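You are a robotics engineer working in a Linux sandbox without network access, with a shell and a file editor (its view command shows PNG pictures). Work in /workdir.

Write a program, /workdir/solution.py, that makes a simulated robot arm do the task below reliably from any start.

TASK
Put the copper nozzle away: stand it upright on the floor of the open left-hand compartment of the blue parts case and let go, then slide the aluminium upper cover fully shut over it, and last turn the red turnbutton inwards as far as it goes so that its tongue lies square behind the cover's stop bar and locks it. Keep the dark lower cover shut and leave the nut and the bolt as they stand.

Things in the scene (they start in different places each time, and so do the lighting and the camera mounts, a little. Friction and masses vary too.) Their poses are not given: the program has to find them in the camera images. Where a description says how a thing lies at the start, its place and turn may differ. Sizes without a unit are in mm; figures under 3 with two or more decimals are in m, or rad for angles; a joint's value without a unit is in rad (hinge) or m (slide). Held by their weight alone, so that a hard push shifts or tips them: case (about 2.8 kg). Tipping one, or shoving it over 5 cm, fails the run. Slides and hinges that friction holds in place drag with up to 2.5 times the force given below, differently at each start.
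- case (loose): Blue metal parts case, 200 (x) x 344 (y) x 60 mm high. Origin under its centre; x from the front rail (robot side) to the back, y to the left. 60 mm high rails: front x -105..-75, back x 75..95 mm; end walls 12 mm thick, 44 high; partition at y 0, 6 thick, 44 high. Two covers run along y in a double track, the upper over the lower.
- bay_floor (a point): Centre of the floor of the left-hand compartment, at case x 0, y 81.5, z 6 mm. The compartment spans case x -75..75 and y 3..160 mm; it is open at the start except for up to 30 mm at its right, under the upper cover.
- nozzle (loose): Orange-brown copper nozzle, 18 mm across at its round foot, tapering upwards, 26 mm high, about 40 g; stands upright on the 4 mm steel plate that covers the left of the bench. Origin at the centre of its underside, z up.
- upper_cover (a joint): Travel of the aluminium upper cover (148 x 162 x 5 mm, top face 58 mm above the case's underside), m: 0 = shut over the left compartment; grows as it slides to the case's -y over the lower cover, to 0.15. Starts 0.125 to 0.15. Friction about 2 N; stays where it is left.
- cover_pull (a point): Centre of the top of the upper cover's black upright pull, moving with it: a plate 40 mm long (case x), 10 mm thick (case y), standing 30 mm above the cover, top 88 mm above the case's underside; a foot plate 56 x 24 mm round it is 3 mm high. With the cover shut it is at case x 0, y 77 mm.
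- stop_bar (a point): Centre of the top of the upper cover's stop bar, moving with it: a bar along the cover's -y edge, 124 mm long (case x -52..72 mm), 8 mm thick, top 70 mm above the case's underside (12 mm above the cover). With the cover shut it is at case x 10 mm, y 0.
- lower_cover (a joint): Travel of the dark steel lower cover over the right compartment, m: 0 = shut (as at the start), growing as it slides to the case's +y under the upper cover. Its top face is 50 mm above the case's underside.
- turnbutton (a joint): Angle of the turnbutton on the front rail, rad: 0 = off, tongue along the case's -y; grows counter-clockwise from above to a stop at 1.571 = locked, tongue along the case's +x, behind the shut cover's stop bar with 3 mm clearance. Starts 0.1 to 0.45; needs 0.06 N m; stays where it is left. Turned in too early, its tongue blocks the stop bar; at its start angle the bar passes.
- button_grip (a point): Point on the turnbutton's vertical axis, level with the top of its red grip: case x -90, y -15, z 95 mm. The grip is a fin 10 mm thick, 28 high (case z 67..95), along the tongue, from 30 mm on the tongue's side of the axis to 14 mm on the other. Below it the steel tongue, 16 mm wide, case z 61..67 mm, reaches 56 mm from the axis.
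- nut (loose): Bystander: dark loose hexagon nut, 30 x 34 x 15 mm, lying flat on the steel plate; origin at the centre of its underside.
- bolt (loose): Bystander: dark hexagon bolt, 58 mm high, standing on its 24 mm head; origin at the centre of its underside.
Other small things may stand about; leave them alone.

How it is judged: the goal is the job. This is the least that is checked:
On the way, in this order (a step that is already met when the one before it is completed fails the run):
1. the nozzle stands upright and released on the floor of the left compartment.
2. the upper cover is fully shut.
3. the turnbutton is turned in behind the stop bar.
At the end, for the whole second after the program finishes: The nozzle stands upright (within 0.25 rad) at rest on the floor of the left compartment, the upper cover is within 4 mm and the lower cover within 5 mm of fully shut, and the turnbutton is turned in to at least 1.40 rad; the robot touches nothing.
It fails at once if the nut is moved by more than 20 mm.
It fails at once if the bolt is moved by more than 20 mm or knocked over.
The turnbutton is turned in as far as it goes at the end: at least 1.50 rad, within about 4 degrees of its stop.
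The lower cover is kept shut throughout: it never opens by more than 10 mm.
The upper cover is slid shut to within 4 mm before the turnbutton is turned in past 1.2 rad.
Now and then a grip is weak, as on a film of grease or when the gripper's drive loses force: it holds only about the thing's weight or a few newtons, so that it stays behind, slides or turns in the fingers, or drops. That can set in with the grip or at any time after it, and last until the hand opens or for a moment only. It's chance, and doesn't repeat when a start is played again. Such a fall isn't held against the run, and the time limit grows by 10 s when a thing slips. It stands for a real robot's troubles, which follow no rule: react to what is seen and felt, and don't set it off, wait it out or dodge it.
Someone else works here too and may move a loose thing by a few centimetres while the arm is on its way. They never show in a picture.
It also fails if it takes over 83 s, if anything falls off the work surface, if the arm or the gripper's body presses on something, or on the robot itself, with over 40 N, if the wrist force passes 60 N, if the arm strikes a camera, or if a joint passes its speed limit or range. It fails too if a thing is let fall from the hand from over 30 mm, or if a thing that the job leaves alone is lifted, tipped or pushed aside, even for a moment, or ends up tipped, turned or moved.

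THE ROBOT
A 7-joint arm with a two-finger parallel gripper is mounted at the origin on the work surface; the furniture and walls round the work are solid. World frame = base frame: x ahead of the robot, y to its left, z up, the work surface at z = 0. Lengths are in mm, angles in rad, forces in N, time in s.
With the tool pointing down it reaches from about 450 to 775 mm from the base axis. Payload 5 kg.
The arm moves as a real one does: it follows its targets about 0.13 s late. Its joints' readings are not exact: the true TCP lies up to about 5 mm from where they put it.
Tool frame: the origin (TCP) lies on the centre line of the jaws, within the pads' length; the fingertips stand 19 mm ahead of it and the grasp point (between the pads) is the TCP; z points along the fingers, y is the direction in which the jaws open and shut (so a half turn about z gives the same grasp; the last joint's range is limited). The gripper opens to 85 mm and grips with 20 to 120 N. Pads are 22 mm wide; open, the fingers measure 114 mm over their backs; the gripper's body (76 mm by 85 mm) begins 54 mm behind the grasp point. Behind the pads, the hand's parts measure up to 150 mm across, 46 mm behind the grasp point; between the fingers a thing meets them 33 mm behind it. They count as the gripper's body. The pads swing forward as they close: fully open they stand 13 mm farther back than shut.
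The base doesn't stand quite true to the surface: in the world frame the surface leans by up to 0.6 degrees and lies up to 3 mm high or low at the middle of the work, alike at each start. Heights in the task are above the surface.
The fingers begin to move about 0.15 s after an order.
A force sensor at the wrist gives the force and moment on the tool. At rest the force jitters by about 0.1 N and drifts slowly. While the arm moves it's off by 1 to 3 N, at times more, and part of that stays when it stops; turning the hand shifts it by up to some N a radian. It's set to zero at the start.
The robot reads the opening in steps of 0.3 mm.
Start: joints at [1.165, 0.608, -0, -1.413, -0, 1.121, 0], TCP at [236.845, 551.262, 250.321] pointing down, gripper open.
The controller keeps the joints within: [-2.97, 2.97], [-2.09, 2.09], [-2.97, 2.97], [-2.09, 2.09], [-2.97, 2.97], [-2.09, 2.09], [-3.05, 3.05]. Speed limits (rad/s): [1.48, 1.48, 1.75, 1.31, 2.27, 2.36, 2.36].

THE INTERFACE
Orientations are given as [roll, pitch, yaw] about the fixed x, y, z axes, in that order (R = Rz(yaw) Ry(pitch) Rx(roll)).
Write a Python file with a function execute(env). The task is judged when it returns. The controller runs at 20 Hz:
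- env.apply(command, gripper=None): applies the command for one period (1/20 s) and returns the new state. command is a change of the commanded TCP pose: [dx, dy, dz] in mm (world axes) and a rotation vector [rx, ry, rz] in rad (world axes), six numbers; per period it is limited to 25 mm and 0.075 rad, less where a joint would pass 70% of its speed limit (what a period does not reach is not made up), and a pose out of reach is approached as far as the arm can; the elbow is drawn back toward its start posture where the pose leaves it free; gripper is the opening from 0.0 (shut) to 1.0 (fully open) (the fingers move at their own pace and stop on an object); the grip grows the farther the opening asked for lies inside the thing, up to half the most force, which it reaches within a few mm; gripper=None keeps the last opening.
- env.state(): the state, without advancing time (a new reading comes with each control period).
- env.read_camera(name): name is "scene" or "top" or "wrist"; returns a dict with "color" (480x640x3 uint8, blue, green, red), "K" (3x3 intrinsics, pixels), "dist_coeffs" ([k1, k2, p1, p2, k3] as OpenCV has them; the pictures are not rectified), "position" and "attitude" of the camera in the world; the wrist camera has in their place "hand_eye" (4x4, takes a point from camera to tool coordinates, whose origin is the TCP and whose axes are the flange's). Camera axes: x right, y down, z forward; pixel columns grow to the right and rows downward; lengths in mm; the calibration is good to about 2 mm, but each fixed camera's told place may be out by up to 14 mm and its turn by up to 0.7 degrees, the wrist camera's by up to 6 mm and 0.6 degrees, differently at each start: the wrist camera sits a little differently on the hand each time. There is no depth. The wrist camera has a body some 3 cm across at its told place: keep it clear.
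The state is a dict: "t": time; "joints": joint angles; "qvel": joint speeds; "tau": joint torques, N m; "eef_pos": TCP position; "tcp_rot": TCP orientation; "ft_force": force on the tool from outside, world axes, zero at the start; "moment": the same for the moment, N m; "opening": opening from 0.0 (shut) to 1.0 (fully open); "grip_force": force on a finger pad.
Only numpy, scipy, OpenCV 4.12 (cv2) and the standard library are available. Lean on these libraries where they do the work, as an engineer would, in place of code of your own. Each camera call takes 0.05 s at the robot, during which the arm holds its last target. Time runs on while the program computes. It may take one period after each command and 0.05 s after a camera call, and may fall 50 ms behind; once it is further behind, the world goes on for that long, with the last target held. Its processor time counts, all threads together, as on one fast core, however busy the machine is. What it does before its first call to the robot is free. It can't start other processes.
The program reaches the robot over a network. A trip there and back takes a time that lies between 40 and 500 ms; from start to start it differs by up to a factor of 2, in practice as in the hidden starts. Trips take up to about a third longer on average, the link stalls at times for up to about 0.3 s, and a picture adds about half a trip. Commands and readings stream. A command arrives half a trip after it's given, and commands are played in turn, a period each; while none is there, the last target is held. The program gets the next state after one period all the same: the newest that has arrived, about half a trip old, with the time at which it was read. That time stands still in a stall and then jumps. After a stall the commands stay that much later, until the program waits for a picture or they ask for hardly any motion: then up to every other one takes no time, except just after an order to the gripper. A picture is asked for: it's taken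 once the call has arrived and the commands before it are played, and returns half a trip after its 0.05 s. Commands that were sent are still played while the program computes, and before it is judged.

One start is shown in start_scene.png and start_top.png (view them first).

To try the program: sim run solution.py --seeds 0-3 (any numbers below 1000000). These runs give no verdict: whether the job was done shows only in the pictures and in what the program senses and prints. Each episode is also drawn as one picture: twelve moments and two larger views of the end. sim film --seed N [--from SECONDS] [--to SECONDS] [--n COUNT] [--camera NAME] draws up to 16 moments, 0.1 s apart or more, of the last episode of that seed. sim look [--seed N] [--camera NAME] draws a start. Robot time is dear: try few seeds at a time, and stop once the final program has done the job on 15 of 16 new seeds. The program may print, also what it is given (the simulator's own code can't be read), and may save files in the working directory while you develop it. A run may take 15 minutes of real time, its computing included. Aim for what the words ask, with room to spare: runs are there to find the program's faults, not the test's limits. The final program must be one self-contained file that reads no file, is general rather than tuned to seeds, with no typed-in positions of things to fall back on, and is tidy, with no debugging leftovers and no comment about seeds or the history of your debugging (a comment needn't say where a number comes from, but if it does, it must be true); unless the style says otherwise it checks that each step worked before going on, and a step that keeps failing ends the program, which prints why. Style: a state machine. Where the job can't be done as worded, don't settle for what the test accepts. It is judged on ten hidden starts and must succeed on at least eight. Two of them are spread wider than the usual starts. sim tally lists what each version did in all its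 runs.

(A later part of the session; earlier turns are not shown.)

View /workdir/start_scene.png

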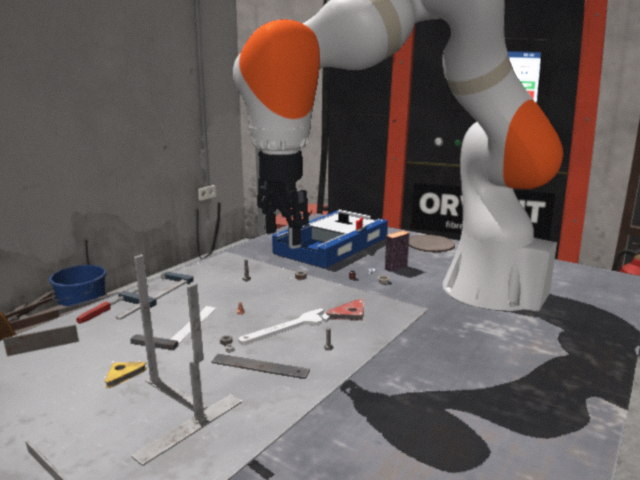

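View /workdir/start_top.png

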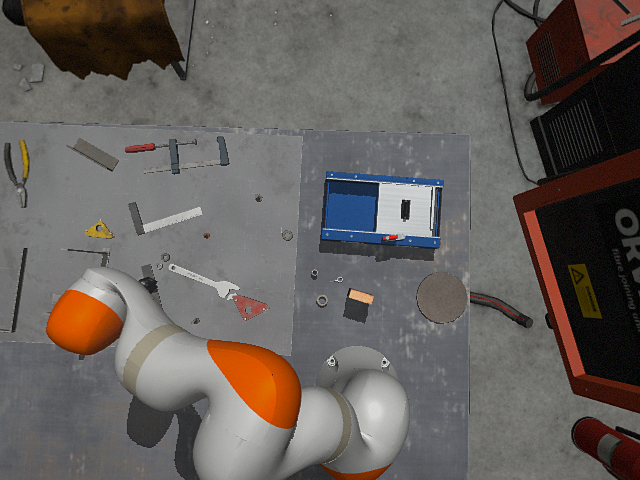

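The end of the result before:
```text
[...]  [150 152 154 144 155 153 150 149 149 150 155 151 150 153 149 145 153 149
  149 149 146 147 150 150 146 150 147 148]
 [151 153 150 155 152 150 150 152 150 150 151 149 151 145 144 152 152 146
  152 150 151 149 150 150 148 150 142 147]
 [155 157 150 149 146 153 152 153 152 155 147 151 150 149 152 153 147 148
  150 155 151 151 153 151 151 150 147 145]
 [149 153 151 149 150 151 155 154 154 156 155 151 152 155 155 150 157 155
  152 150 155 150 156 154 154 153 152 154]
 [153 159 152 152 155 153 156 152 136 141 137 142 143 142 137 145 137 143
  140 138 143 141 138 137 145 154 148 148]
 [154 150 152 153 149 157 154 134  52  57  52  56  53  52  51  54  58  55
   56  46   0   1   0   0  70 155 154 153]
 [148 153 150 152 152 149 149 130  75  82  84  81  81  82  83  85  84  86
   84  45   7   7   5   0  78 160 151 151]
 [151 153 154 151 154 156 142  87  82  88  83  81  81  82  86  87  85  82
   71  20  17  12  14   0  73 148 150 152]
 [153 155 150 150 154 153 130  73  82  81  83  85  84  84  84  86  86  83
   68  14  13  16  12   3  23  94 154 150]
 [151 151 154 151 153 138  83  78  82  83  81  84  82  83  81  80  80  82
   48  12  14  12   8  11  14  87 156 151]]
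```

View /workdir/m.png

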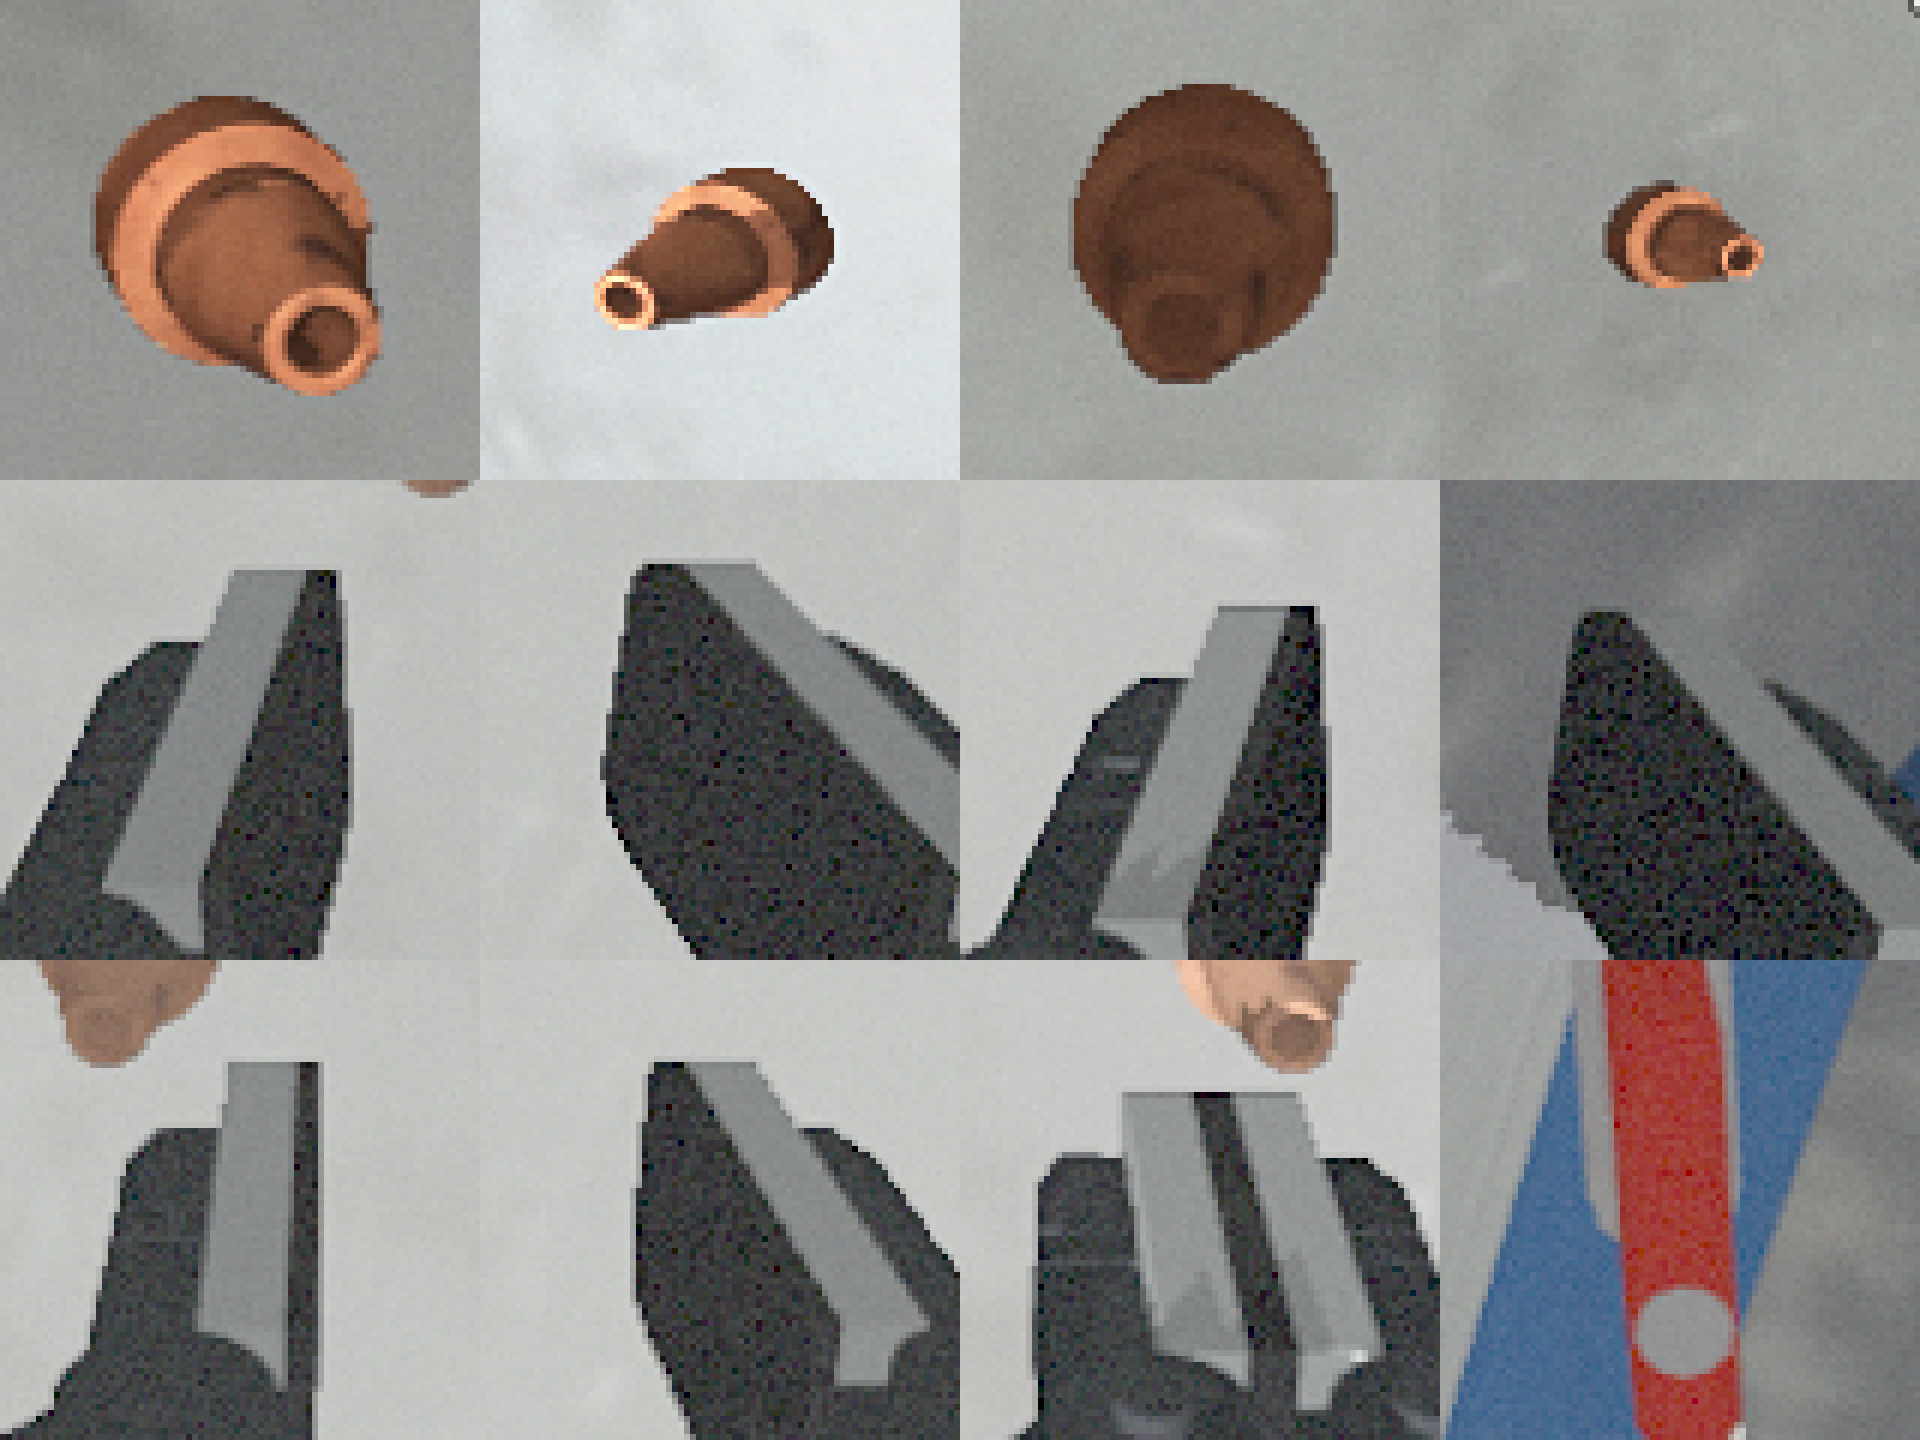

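```bash
cd /workdir; cat > t4.py <<'E'
import cv2,numpy as np,pickle,glob
from scipy.spatial.transform import Rotation as Ro
from scipy.optimize import least_squares
np.set_printoptions(precision=2,suppress=True,linewidth=170)
D=[pickle.load(open(f,'rb'))[0] for f in sorted(glob.glob('d/p1*'))]
def holes(mask,lo=12,hi=500):
    n,l,st,ce=cv2.connectedComponentsWithStats((~mask).astype(np.uint8),connectivity=4)
    return np.array([ce[i] for i in range(1,n) if lo<st[i,4]<hi and st[i,4]>.6*st[i,2]*st[i,3] and .6<st[i,2]/st[i,3]<1.7]).reshape(-1,2)
def pose(c,d=np.zeros(6)):
    R=Ro.from_euler('xyz',c['s']['tcp_rot']).as_matrix(); H=c['hand_eye']
    return R@Ro.from_rotvec(d[3:]).as_matrix()@H[:3,:3], c['s']['eef_pos']+R@(H[:3,3]+d[:3])
def proj(c,P,d=np.zeros(6)):
    R,t=pose(c,d); return cv2.projectPoints((np.array(P,float).reshape(-1,3)-t)@R,np.zeros(3),np.zeros(3),c['K'],c['dist_coeffs'])[0].reshape(-1,2)
def back(c,uv,z):
    R,t=pose(c); n=cv2.undistortPoints(np.array(uv,float).reshape(-1,1,2),c['K'],c['dist_coeffs']).reshape(-1,2)
    d=np.c_[n,np.ones(len(n))]@R.T; return t+d*((z-t[2])/d[:,2])[:,None]
init=[(547.8,-39.2,.023),(569.1,-36.6,-.251)]
M=np.array([[x,y,61.] for x in(87,-92) for y in(155,88,-88,-155)])
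obs=[];hub=[];riv=[]
for k,P in enumerate(D):
  for c in P[7:12]:
    f=cv2.GaussianBlur(c['color'].astype(np.float32),(0,0),.6); b=(f[...,0]-f[...,2])/(f[...,0]+f[...,2]+10)
    h=holes(b>.25); L=Ro.from_euler('z',-init[k][2]).apply(back(c,h,64)-[*init[k][:2],0])
    for uv,l in zip(h,L):
        d=np.linalg.norm(M[:,:2]-l[:2],axis=1)
        if d.min()<16: obs.append((k,c,d.argmin(),uv))
    print(c['tag'],L[:,:2].round().tolist())
    if c['tag'] in('c220','btn140','btn140b'):
        uv={(0,'c220'):(339,340),(0,'btn140'):(341,312),(0,'btn140b'):(323,282),(1,'c220'):(362,353),(1,'btn140'):(371,291),(1,'btn140b'):(360,305)}[k,c['tag']]
        hub.append((k,c,np.array(uv)))
    g=f.max(2); 
    r=holes(g<55,12,200)
    if len(r):
      L=Ro.from_euler('z',-init[k][2]).apply(back(c,r,64)-[*init[k][:2],0])
      for uv,l in zip(r,L):
        if abs(abs(l[0])-23)<12 and -90<l[1]<-30: riv.append((k,c,int(l[0]<0),uv))
def W(x,k,p): q=x[k*13:k*13+6]; return Ro.from_rotvec([q[4],q[5],0]).apply(Ro.from_euler('z',q[3]).apply(p))+q[:3]
def res(x,pr=False):
    S=np.c_[x[26:42].reshape(8,2),np.full(8,x[42])]; r=[]
    for k,c,i,uv in obs: r+=list(proj(c,W(x,k,S[i]),x[k*13+6:k*13+12])[0]-uv)
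    for k,c,uv in hub: r+=list(.6*(proj(c,W(x,k,[-90,-15,95.5]),x[k*13+6:k*13+12])[0]-uv))
    for k,c,i,uv in riv: r+=list(proj(c,W(x,k,[x[43]*(1-2*i),x[k*13+12],x[44]]),x[k*13+6:k*13+12])[0]-uv)
    if pr: print(np.std(r),np.abs(r).max())
    for k in(0,1): r+=list(x[k*13+6:k*13+9]/10)+list(x[k*13+9:k*13+12]/.02)
    r+=list(3*(S[[0,1,4,5],0]-S[[3,2,7,6],0]))
    return np.array(r)
x0=np.r_[init[0][:2],3,init[0][2],np.zeros(8),-60,init[1][:2],3,init[1][2],np.zeros(8),-60,M[:,:2].ravel(),61,22,62]
x=least_squares(res,x0,loss='soft_l1',x_scale='jac').x; res(x,True)
np.set_printoptions(precision=4)
print(x[:13],x[13:26],x[26:42].reshape(8,2),x[42:],len(riv),sep='\n')
for k in (0,1):
    c=D[k][3]; R=Ro.from_euler('xyz',c['s']['tcp_rot'])
    print(proj(c,c['s']['eef_pos']+R.apply([[11,-42.5,6],[11,42.5,6],[-11,-42.5,6],[-11,42.5,6],[11,0,19]]),x[k*13+6:k*13+12]))
E
python3 t4.py
```

```text
c220 [[88.0, 103.0], [88.0, -69.0], [88.0, 174.0], [88.0, -140.0], [-89.0, 174.0], [-88.0, -69.0]]
bay130 [[88.0, 173.0], [88.0, 102.0], [-89.0, 102.0]]
pull140 [[88.0, -69.0], [88.0, -140.0], [88.0, 104.0], [-90.0, 175.0], [-89.0, 103.0], [-89.0, -69.0], [-89.0, -140.0]]
btn140 [[-87.0, -139.0], [90.0, -68.0], [-87.0, -69.0], [91.0, 105.0], [-88.0, 103.0], [91.0, 177.0]]
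btn140b [[-88.0, -69.0], [-87.0, -140.0], [-88.0, 173.0], [-88.0, 102.0]]
c220 [[72.0, 81.0], [72.0, -89.0], [72.0, 151.0], [72.0, -160.0], [-102.0, 150.0], [-102.0, -89.0]]
bay130 [[72.0, 152.0], [72.0, 82.0], [-103.0, 82.0]]
pull140 [[73.0, -89.0], [73.0, 81.0], [73.0, -159.0], [-101.0, 149.0], [-101.0, -88.0]]
btn140 [[-100.0, -153.0], [74.0, -83.0], [-100.0, -83.0], [74.0, 86.0], [-100.0, 86.0], [74.0, 156.0]]
btn140b [[-102.0, 150.0], [-102.0, 81.0], [-102.0, -89.0], [-102.0, -159.0]]
0.151169890440083 0.48614636263070565
[550.6314 -22.8739   5.463    0.0253  -0.0033  -0.0054  -0.604   -1.4983   0.0013  -0.0055   0.0031  -0.0015 -64.1167]
[561.3315 -36.8192   2.8206  -0.2449  -0.001   -0.0068   4.6117  -1.0535  -0.0051   0.0048   0.0003  -0.005  -65.075 ]
[[  84.976   155.6393]
 [  85.095    85.4742]
 [  85.0593  -85.0043]
 [  84.9637 -155.2888]
 [ -90.0872  155.5378]
 [ -90.1509   85.5084]
 [ -90.1391  -84.8953]
 [ -90.0649 -154.9756]]
[60.3799 23.9633 61.2045]
9
[[262.992  297.7464]
 [463.957  297.295 ]
 [265.4591 342.4802]
 [457.2687 341.8125]
 [360.057  284.2316]]
[[265.1911 307.2865]
 [464.2486 308.4214]
 [267.3811 350.9282]
 [457.3559 351.9914]
 [361.3007 293.8286]]
```

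```bash
cd /workdir; cp lib0.py probe.py; cat >> probe.py <<'E'
def execute(env):
    np.set_printoptions(precision=2,suppress=True,linewidth=150)
    a=Arm(env); c=a.pic('top','top',0); a.pic('start',w=0)
    cc,ang,nz=coarse(c)
    R=Ro.from_euler('z',ang)
    def C(x,y,z): return np.r_[cc,0]+R.apply([x+5,y,z])
    a.move(C(0,0,200),down(ang),v=450); a.pic('a')
    a.move(C(0,0,190),Ro.from_rotvec(R.apply([.45,0,0]))*down(ang)); a.pic('b')
    a.move(C(0,0,190),Ro.from_rotvec(R.apply([-.45,0,0]))*down(ang)); a.pic('c')
    a.move(C(0,0,200),down(ang+1.3)); a.pic('d')
    a.move(C(0,0,200),down(ang-1.3)); a.pic('e')
    a.move(C(0,95,130),down(ang)); a.pic('f')
    a.hold(1,g=0); a.move(C(0,95,35)); a.hold(.5); f0=a.s['ft_force']
    while a.p[2]>15:
        a.step(np.r_[a.p[:2],max(a.p[2]-.2,a.s['eef_pos'][2]-.6)])
        if a.s['ft_force'][2]-f0[2]>3: break
    print('touch',a.s['eef_pos'],a.s['ft_force'],a.s['t'])
    a.step(a.s['eef_pos']); a.pic('touch'); a.move(a.p+[0,0,10])
    pickle.dump((a.pics,a.log),open('d/p2_%d.pkl'%(time.time()*1000%1e9),'wb'))
E
time sim run probe.py --seeds 4-6 | grep -v '^    [a-f] '; ls d
```

```text
seed 4: stopped at 0.24 s: the program stopped with an error, or used up its computing time (0.24 s)
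  peaks (forces smoothed over 0.04 s; joint_speed as a share of its limit): {'wrist_N': 0.02, 'joint_speed': 0.0}
  printed:
    Traceback (most recent call last):
      File "/workdir/probe.py", line 49, in execute
        cc,ang,nz=coarse(c)
                  ~~~~~~^^^
      File "/workdir/probe.py", line 45, in coarse
        return np.array([cx,cy]),ang,max(cand,key=lambda x:x[0])[1]
                                     ~~~^^^^^^^^^^^^^^^^^^^^^^^^
    ValueError: max() iterable argument is empty
    top 0.11 [236.84 551.27 250.32] [-0. -0.  0.] [ 0.05  0.11 -0.07] 1.001592505854801
    start 0.23 [236.84 551.27 250.32] [ 0.01 -0.    0.  ] [0.12 0.02 0.1 ] 1.001592505854801
    519.422119140625 -56.77793884277344 341.0080261230469 201.97816467285156 -0.265991869145207 []
seed 5: ran (21.79 s)
  peaks (forces smoothed over 0.04 s; joint_speed as a share of its limit): {'wrist_N': 10.26, 'joint_speed': 0.58}
  printed:
    top 0.1 [236.84 551.26 250.32] [ 0.01 -0.   -0.  ] [ 0.04  0.06 -0.08] 1.001592505854801
    start 0.46 [236.84 551.26 250.32] [ 0.01 -0.    0.  ] [ 0.09 -0.04  0.03] 1.001592505854801
    573.8458251953125 -115.68099975585938 343.2134094238281 198.91748046875 -0.15156808764551588 [(np.int32(25), array([593.21, 379.76,  15.  ]))]
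    touch [593.14 -22.52  29.68] [ 0.43 -0.57  3.4 ] 19.5583
    touch 20.13 [593.14 -22.52  29.68] [-0.02 -0.01  0.03] [ 0.31 -0.41  2.23] 0.0
seed 6: ran (22.88 s)
  peaks (forces smoothed over 0.04 s; joint_speed as a share of its limit): {'wrist_N': 12.59, 'joint_speed': 0.58}
  printed:
    top 0.1 [236.85 551.26 250.32] [-0.    0.01  0.  ] [-0.05 -0.09  0.05] 1.001592505854801
    start 0.26 [236.85 551.26 250.32] [-0.  0. -0.] [-0.02 -0.   -0.05] 1.001592505854801
    600.6048583984375 -131.20594787597656 346.1383972167969 200.7581787109375 -0.08505164467915183 [(np.int32(22), array([637.49, 272.68,  15.  ]))]
    touch [613.67 -36.98  29.84] [-1.62 -0.71  7.31] 20.6333
    touch 21.23 [613.67 -36.98  29.84] [-0.03  0.01  0.05] [-0.98 -0.74  3.23] 0.0
seed 5 drawn, picture: /workdir/pics/film_7_5.png
seed 6 drawn, picture: /workdir/pics/film_7_6.png
3 run
p0_15094826.pkl
p0_15094950.pkl
p1_215237651.pkl
p1_215240564.pkl
p2_215523044.pkl
p2_215524577.pkl

real	1m18.237s
user	0m0.057s
sys	0m0.036s
```

```bash
cd /workdir; cat > t5.py <<'E'
exec(open('t4.py').read().split('init=[')[0])
from scipy.ndimage import map_coordinates
D=[pickle.load(open(f,'rb'))[0] for f in sorted(glob.glob('d/p2*'))]
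M=np.array([[x,y,60.5] for x in(85,-90) for y in(155,85,-85,-155)])
np.set_printoptions(precision=4)
def W(q,p): return Ro.from_rotvec([q[4],q[5],0]).apply(Ro.from_euler('z',q[3]).apply(p))+q[:3]
ims=[]
for P,init in zip(D,[(578.8,-116.4,-.1516),(605.6,-131.6,-.085)]):
  obs=[]
  for c in P[2:8]:
    f=cv2.GaussianBlur(c['color'].astype(np.float32),(0,0),.6); b=(f[...,0]-f[...,2])/(f[...,0]+f[...,2]+10)
    h=holes(b>.25); L=Ro.from_euler('z',-init[2]).apply(back(c,h,64)-[*init[:2],0])
    for uv,l in zip(h,L):
        d=np.linalg.norm(M[:,:2]-l[:2],axis=1)
        if d.min()<30: obs.append((c,d.argmin(),uv))
  def res(x): return np.concatenate([proj(c,W(x,M[i]),x[6:])[0]-uv for c,i,uv in obs])
  r=least_squares(res,np.r_[init[:2],3,init[2],np.zeros(8)],x_scale='jac'); x=r.x
  print(len(obs),r.fun.std(),x,'floor',W(x,[0,95,6]))
  c=P[1]; R=Ro.from_euler('xyz',c['s']['tcp_rot'])
  pts=proj(c,c['s']['eef_pos']+R.apply([[a,b,z] for b in(-42.5,42.5) for a in (11,-11) for z in (6,-31)]),x[6:])
  im=cv2.resize(((P[2]['color']*0+c['color'])/255)**.5*255,None,fx=5,fy=5,interpolation=cv2.INTER_NEAREST).astype(np.uint8)
  for p in pts: cv2.circle(im,tuple(((p+.5)*5).astype(int)),3,(0,0,255),-1)
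  ims.append(im[1400:2150,1000:2750]); print(pts)
  pickle.dump(x,open('d/he%d.pkl'%len(ims),'wb'))
cv2.imwrite('m.png',np.vstack(ims))
E
python3 t5.py
```

View /workdir/m.png

```text
28 0.16348751716230764 [ 585.9765 -113.7549    3.6315   -0.1394    0.0024   -0.0084   -3.7723   -1.1508   -2.4298    0.0038   -0.0006   -0.0051] floor [599.1296 -19.6918   9.9664]
[[265.0904 286.6579]
 [247.7099 337.5447]
 [267.2794 331.3374]
 [251.6464 392.485 ]
 [464.5218 287.7396]
 [510.5232 338.7701]
 [457.6177 332.3231]
 [498.6994 393.525 ]]
29 0.13470560715839275 [ 606.0826 -123.1522    3.7516   -0.0909    0.0019   -0.0087    0.0076   -1.596     4.5582   -0.0008    0.0025    0.0019] floor [614.6543 -28.5563  10.0093]
[[263.7023 304.1454]
 [245.4858 363.2765]
 [266.3855 349.7704]
 [250.2168 419.4319]
 [470.8763 303.481 ]
 [521.8676 362.0007]
 [463.8082 349.0262]
 [509.2711 418.0153]]
```

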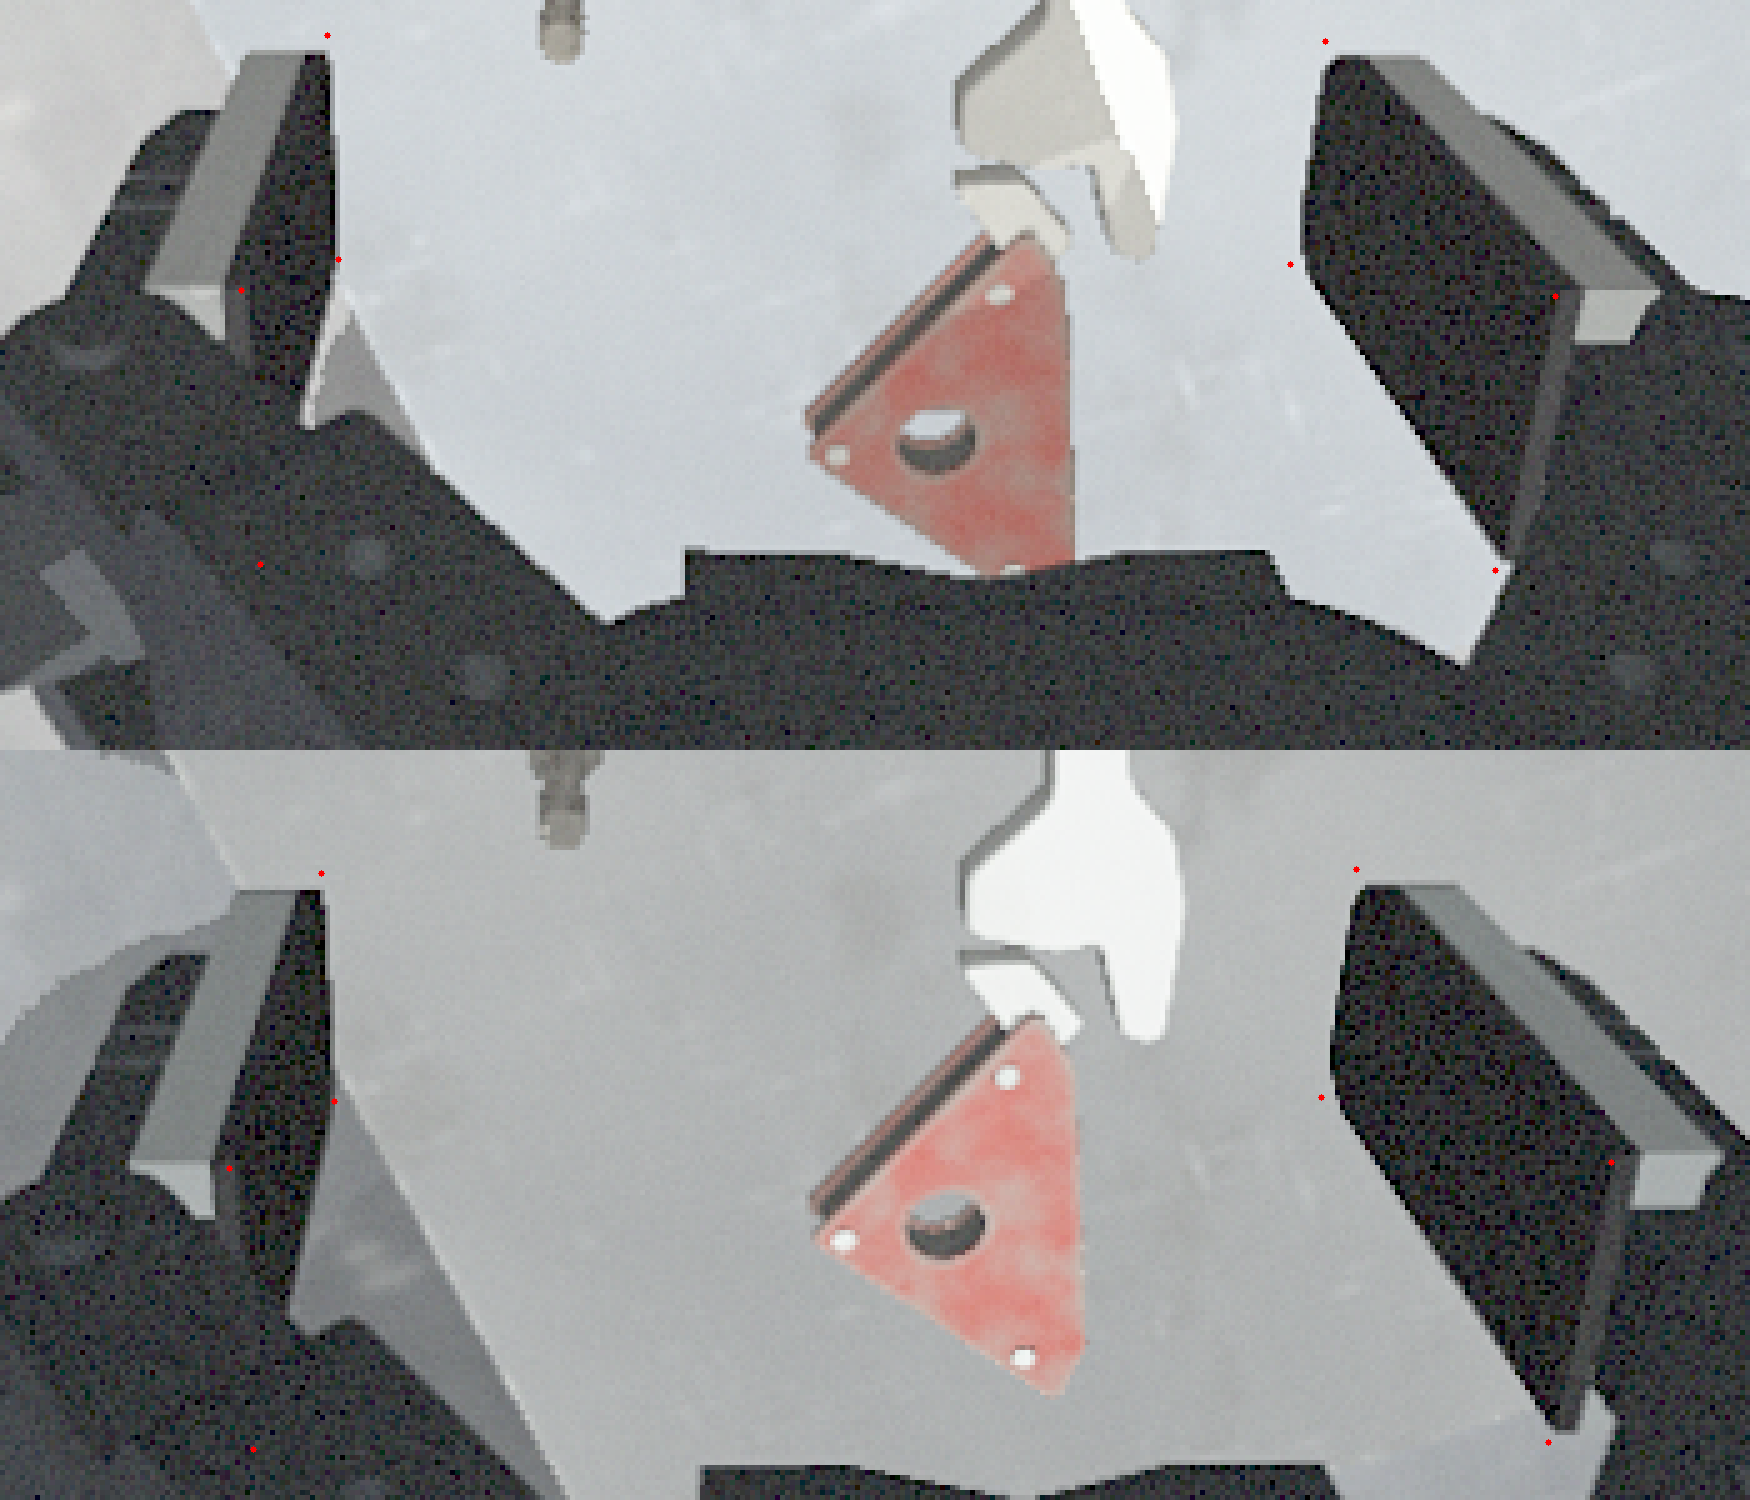

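```bash
cd /workdir; cat > t6.py <<'E'
exec(open('t4.py').read().split('init=[')[0])
from scipy.ndimage import map_coordinates
from scipy.optimize import minimize
import time
D2=[pickle.load(open(f,'rb'))[0] for f in sorted(glob.glob('d/p2*'))]
X=[pickle.load(open('d/he%d.pkl'%i,'rb'))[6:] for i in (1,2)]
def edges(w,g,g2,zt,y0):
    P=[];N=[]
    for s in(-1,1):
        for a,b,n,k in [((w-2,s*g,zt),(2-w,s*g,zt),0,10),((w,s*g2,zt-2),(w,s*g2,zt-28),1,14),((-w,s*g,zt-4),(-w,s*g,zt-20),2,8),((w,s*(g+.5),zt),(w,s*(g2-.5),zt),3,3)]:
            P.append(np.linspace(a,b,k)); N+=[[(0,-s,0),(0,s,0),(0,-s,0),(1,0,0)][n]]*k
    return np.vstack(P)+[0,y0,0],np.array(N,float)
def pj(c,P,d):
    H=c['hand_eye']; q=(P-H[:3,3]-d[:3])@(Ro.from_rotvec(d[3:]).as_matrix()@H[:3,:3])
    return cv2.projectPoints(q,np.zeros(3),np.zeros(3),c['K'],c['dist_coeffs'])[0].reshape(-1,2)
def prep(c): return cv2.GaussianBlur(np.minimum(cv2.GaussianBlur(c['color'].astype(np.float32).mean(2),(0,0),.5),55),(0,0),.8)
def score(c,L,P,N,d):
    a=pj(c,P+.45*N,d); b=pj(c,P-.45*N,d)
    return np.mean(map_coordinates(L,a.T[::-1],order=1)-map_coordinates(L,b.T[::-1],order=1))
data=[(D2[k][i],prep(D2[k][i]),X[k]) for k in(0,1) for i in (1,2)]
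r=minimize(lambda m:-sum(score(c,L,*edges(*m),x) for c,L,x in data),[10,43,45,5,0],method='Nelder-Mead',options=dict(initial_simplex=np.array([10,43,45,5,0])+np.r_[np.zeros((1,5)),np.eye(5)*.5]))
print(r.x,r.fun/4); P,N=edges(*r.x)
for name,Ps,x in [('s5',D2[0],X[0]),('s6',D2[1],X[1]),('s3',D[0],None),('s2',D[1],None)]:
  if x is not None: print('true eff. at tip', x[:3]+np.cross(x[3:],np.array([0,0,5])-Ps[1]['hand_eye'][:3,3]), x[3:]*100)
  for c in Ps[1:]:
    if 'hand_eye' not in c or c['s']['opening']<.99: continue
    L=prep(c); G=np.mgrid[-8:8.1:1,-8:8.1:1,-8:8.1:1].reshape(3,-1).T
    t=time.time()
    a=pj(c,((P+.7*N)[None]-G[:,None]).reshape(-1,3),np.zeros(6)); b=pj(c,((P-.7*N)[None]-G[:,None]).reshape(-1,3),np.zeros(6))
    S=(map_coordinates(L,a.T[::-1],order=1)-map_coordinates(L,b.T[::-1],order=1)).reshape(len(G),-1).mean(1)
    def full(m):
        rv=c['hand_eye'][:3,2]*m[3]/100; return np.r_[m[:3]-np.cross(rv,np.array([0,0,5])-c['hand_eye'][:3,3]),rv]
    x0=np.r_[G[S.argmax()],0]
    q=minimize(lambda m:-score(c,L,P,N,full(m)),x0,method='Nelder-Mead',options=dict(initial_simplex=x0+np.r_[np.zeros((1,4)),np.eye(4)*.5],xatol=.02))
    print(name,c['tag'],q.x,round(-q.fun,1),round(time.time()-t,2))
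E
python3 t6.py
```

```text
[10.27 42.64 44.64  5.56  0.38] -26.54430389404297
true eff. at tip [-3.75 -1.24 -2.41] [ 0.38 -0.06 -0.51]
s5 start [-3.66 -1.13 -1.94  0.14] 27.8 1.53
s5 a [-3.76 -1.21 -2.52 -0.18] 27.1 0.76
s5 b [-3.62 -1.15 -2.05  0.1 ] 24.7 0.72
s5 c [-3.66 -1.06 -2.22  0.53] 24.1 1.34
s5 d [-3.78 -1.2  -2.23 -0.38] 26.8 2.21
s5 e [-3.55 -1.19 -2.32  0.06] 26.2 1.08
s5 f [-3.73 -1.25 -2.31 -0.17] 26.2 0.97
true eff. at tip [ 0.29 -1.65  4.74] [-0.08  0.25  0.19]
s6 start [ 0.14 -1.77  6.15  0.23] 28.0 1.06
s6 a [-0.03 -1.9   6.45 -0.5 ] 25.6 0.81
s6 b [-0.12 -1.94  7.12 -0.65] 25.9 1.61
s6 c [-0.21 -2.08  8.16 -1.22] 24.8 0.75
s6 d [ 0.42 -1.49  4.25  1.21] 27.2 0.81
s6 e [ 0.11 -1.81  6.06  0.09] 25.7 1.19
s6 f [ 0.23 -1.86  5.73 -0.05] 24.4 0.62
s3 start [-0.01  0.15  2.93  1.12] 25.7 0.69
s3 n150 [-0.03  0.16  2.84  1.06] 26.1 1.11
s3 n75 [-0.02  0.18  2.93  1.12] 26.3 0.58
s3 c220 [0.14 0.1  2.79 1.05] 19.0 0.66
s3 bay130 [0.09 0.1  2.45 1.11] 22.8 0.65
s3 pull140 [0.13 0.14 2.7  1.29] 23.5 1.02
s3 btn140 [0.07 0.19 2.36 1.2 ] 23.2 0.7
s3 btn140b [0.06 0.06 2.55 1.  ] 24.3 0.83
s2 start [ 5.04 -0.53  0.16 -0.16] 27.9 1.72
s2 n150 [ 4.97 -0.43 -0.27  0.16] 24.8 1.07
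s2 n75 [ 4.98 -0.43 -0.32  0.11] 27.0 0.96
s2 c220 [ 5.01 -0.53  0.16 -0.12] 26.9 0.95
s2 bay130 [ 5.09 -0.63 -0.45 -0.02] 23.6 1.61
s2 pull140 [ 4.97 -0.46  0.34  0.06] 28.3 0.91
s2 btn140 [ 4.94 -0.5  -0.18  0.11] 28.5 0.99
s2 btn140b [ 4.91 -0.5  -0.1   0.01] 27.7 1.51
```

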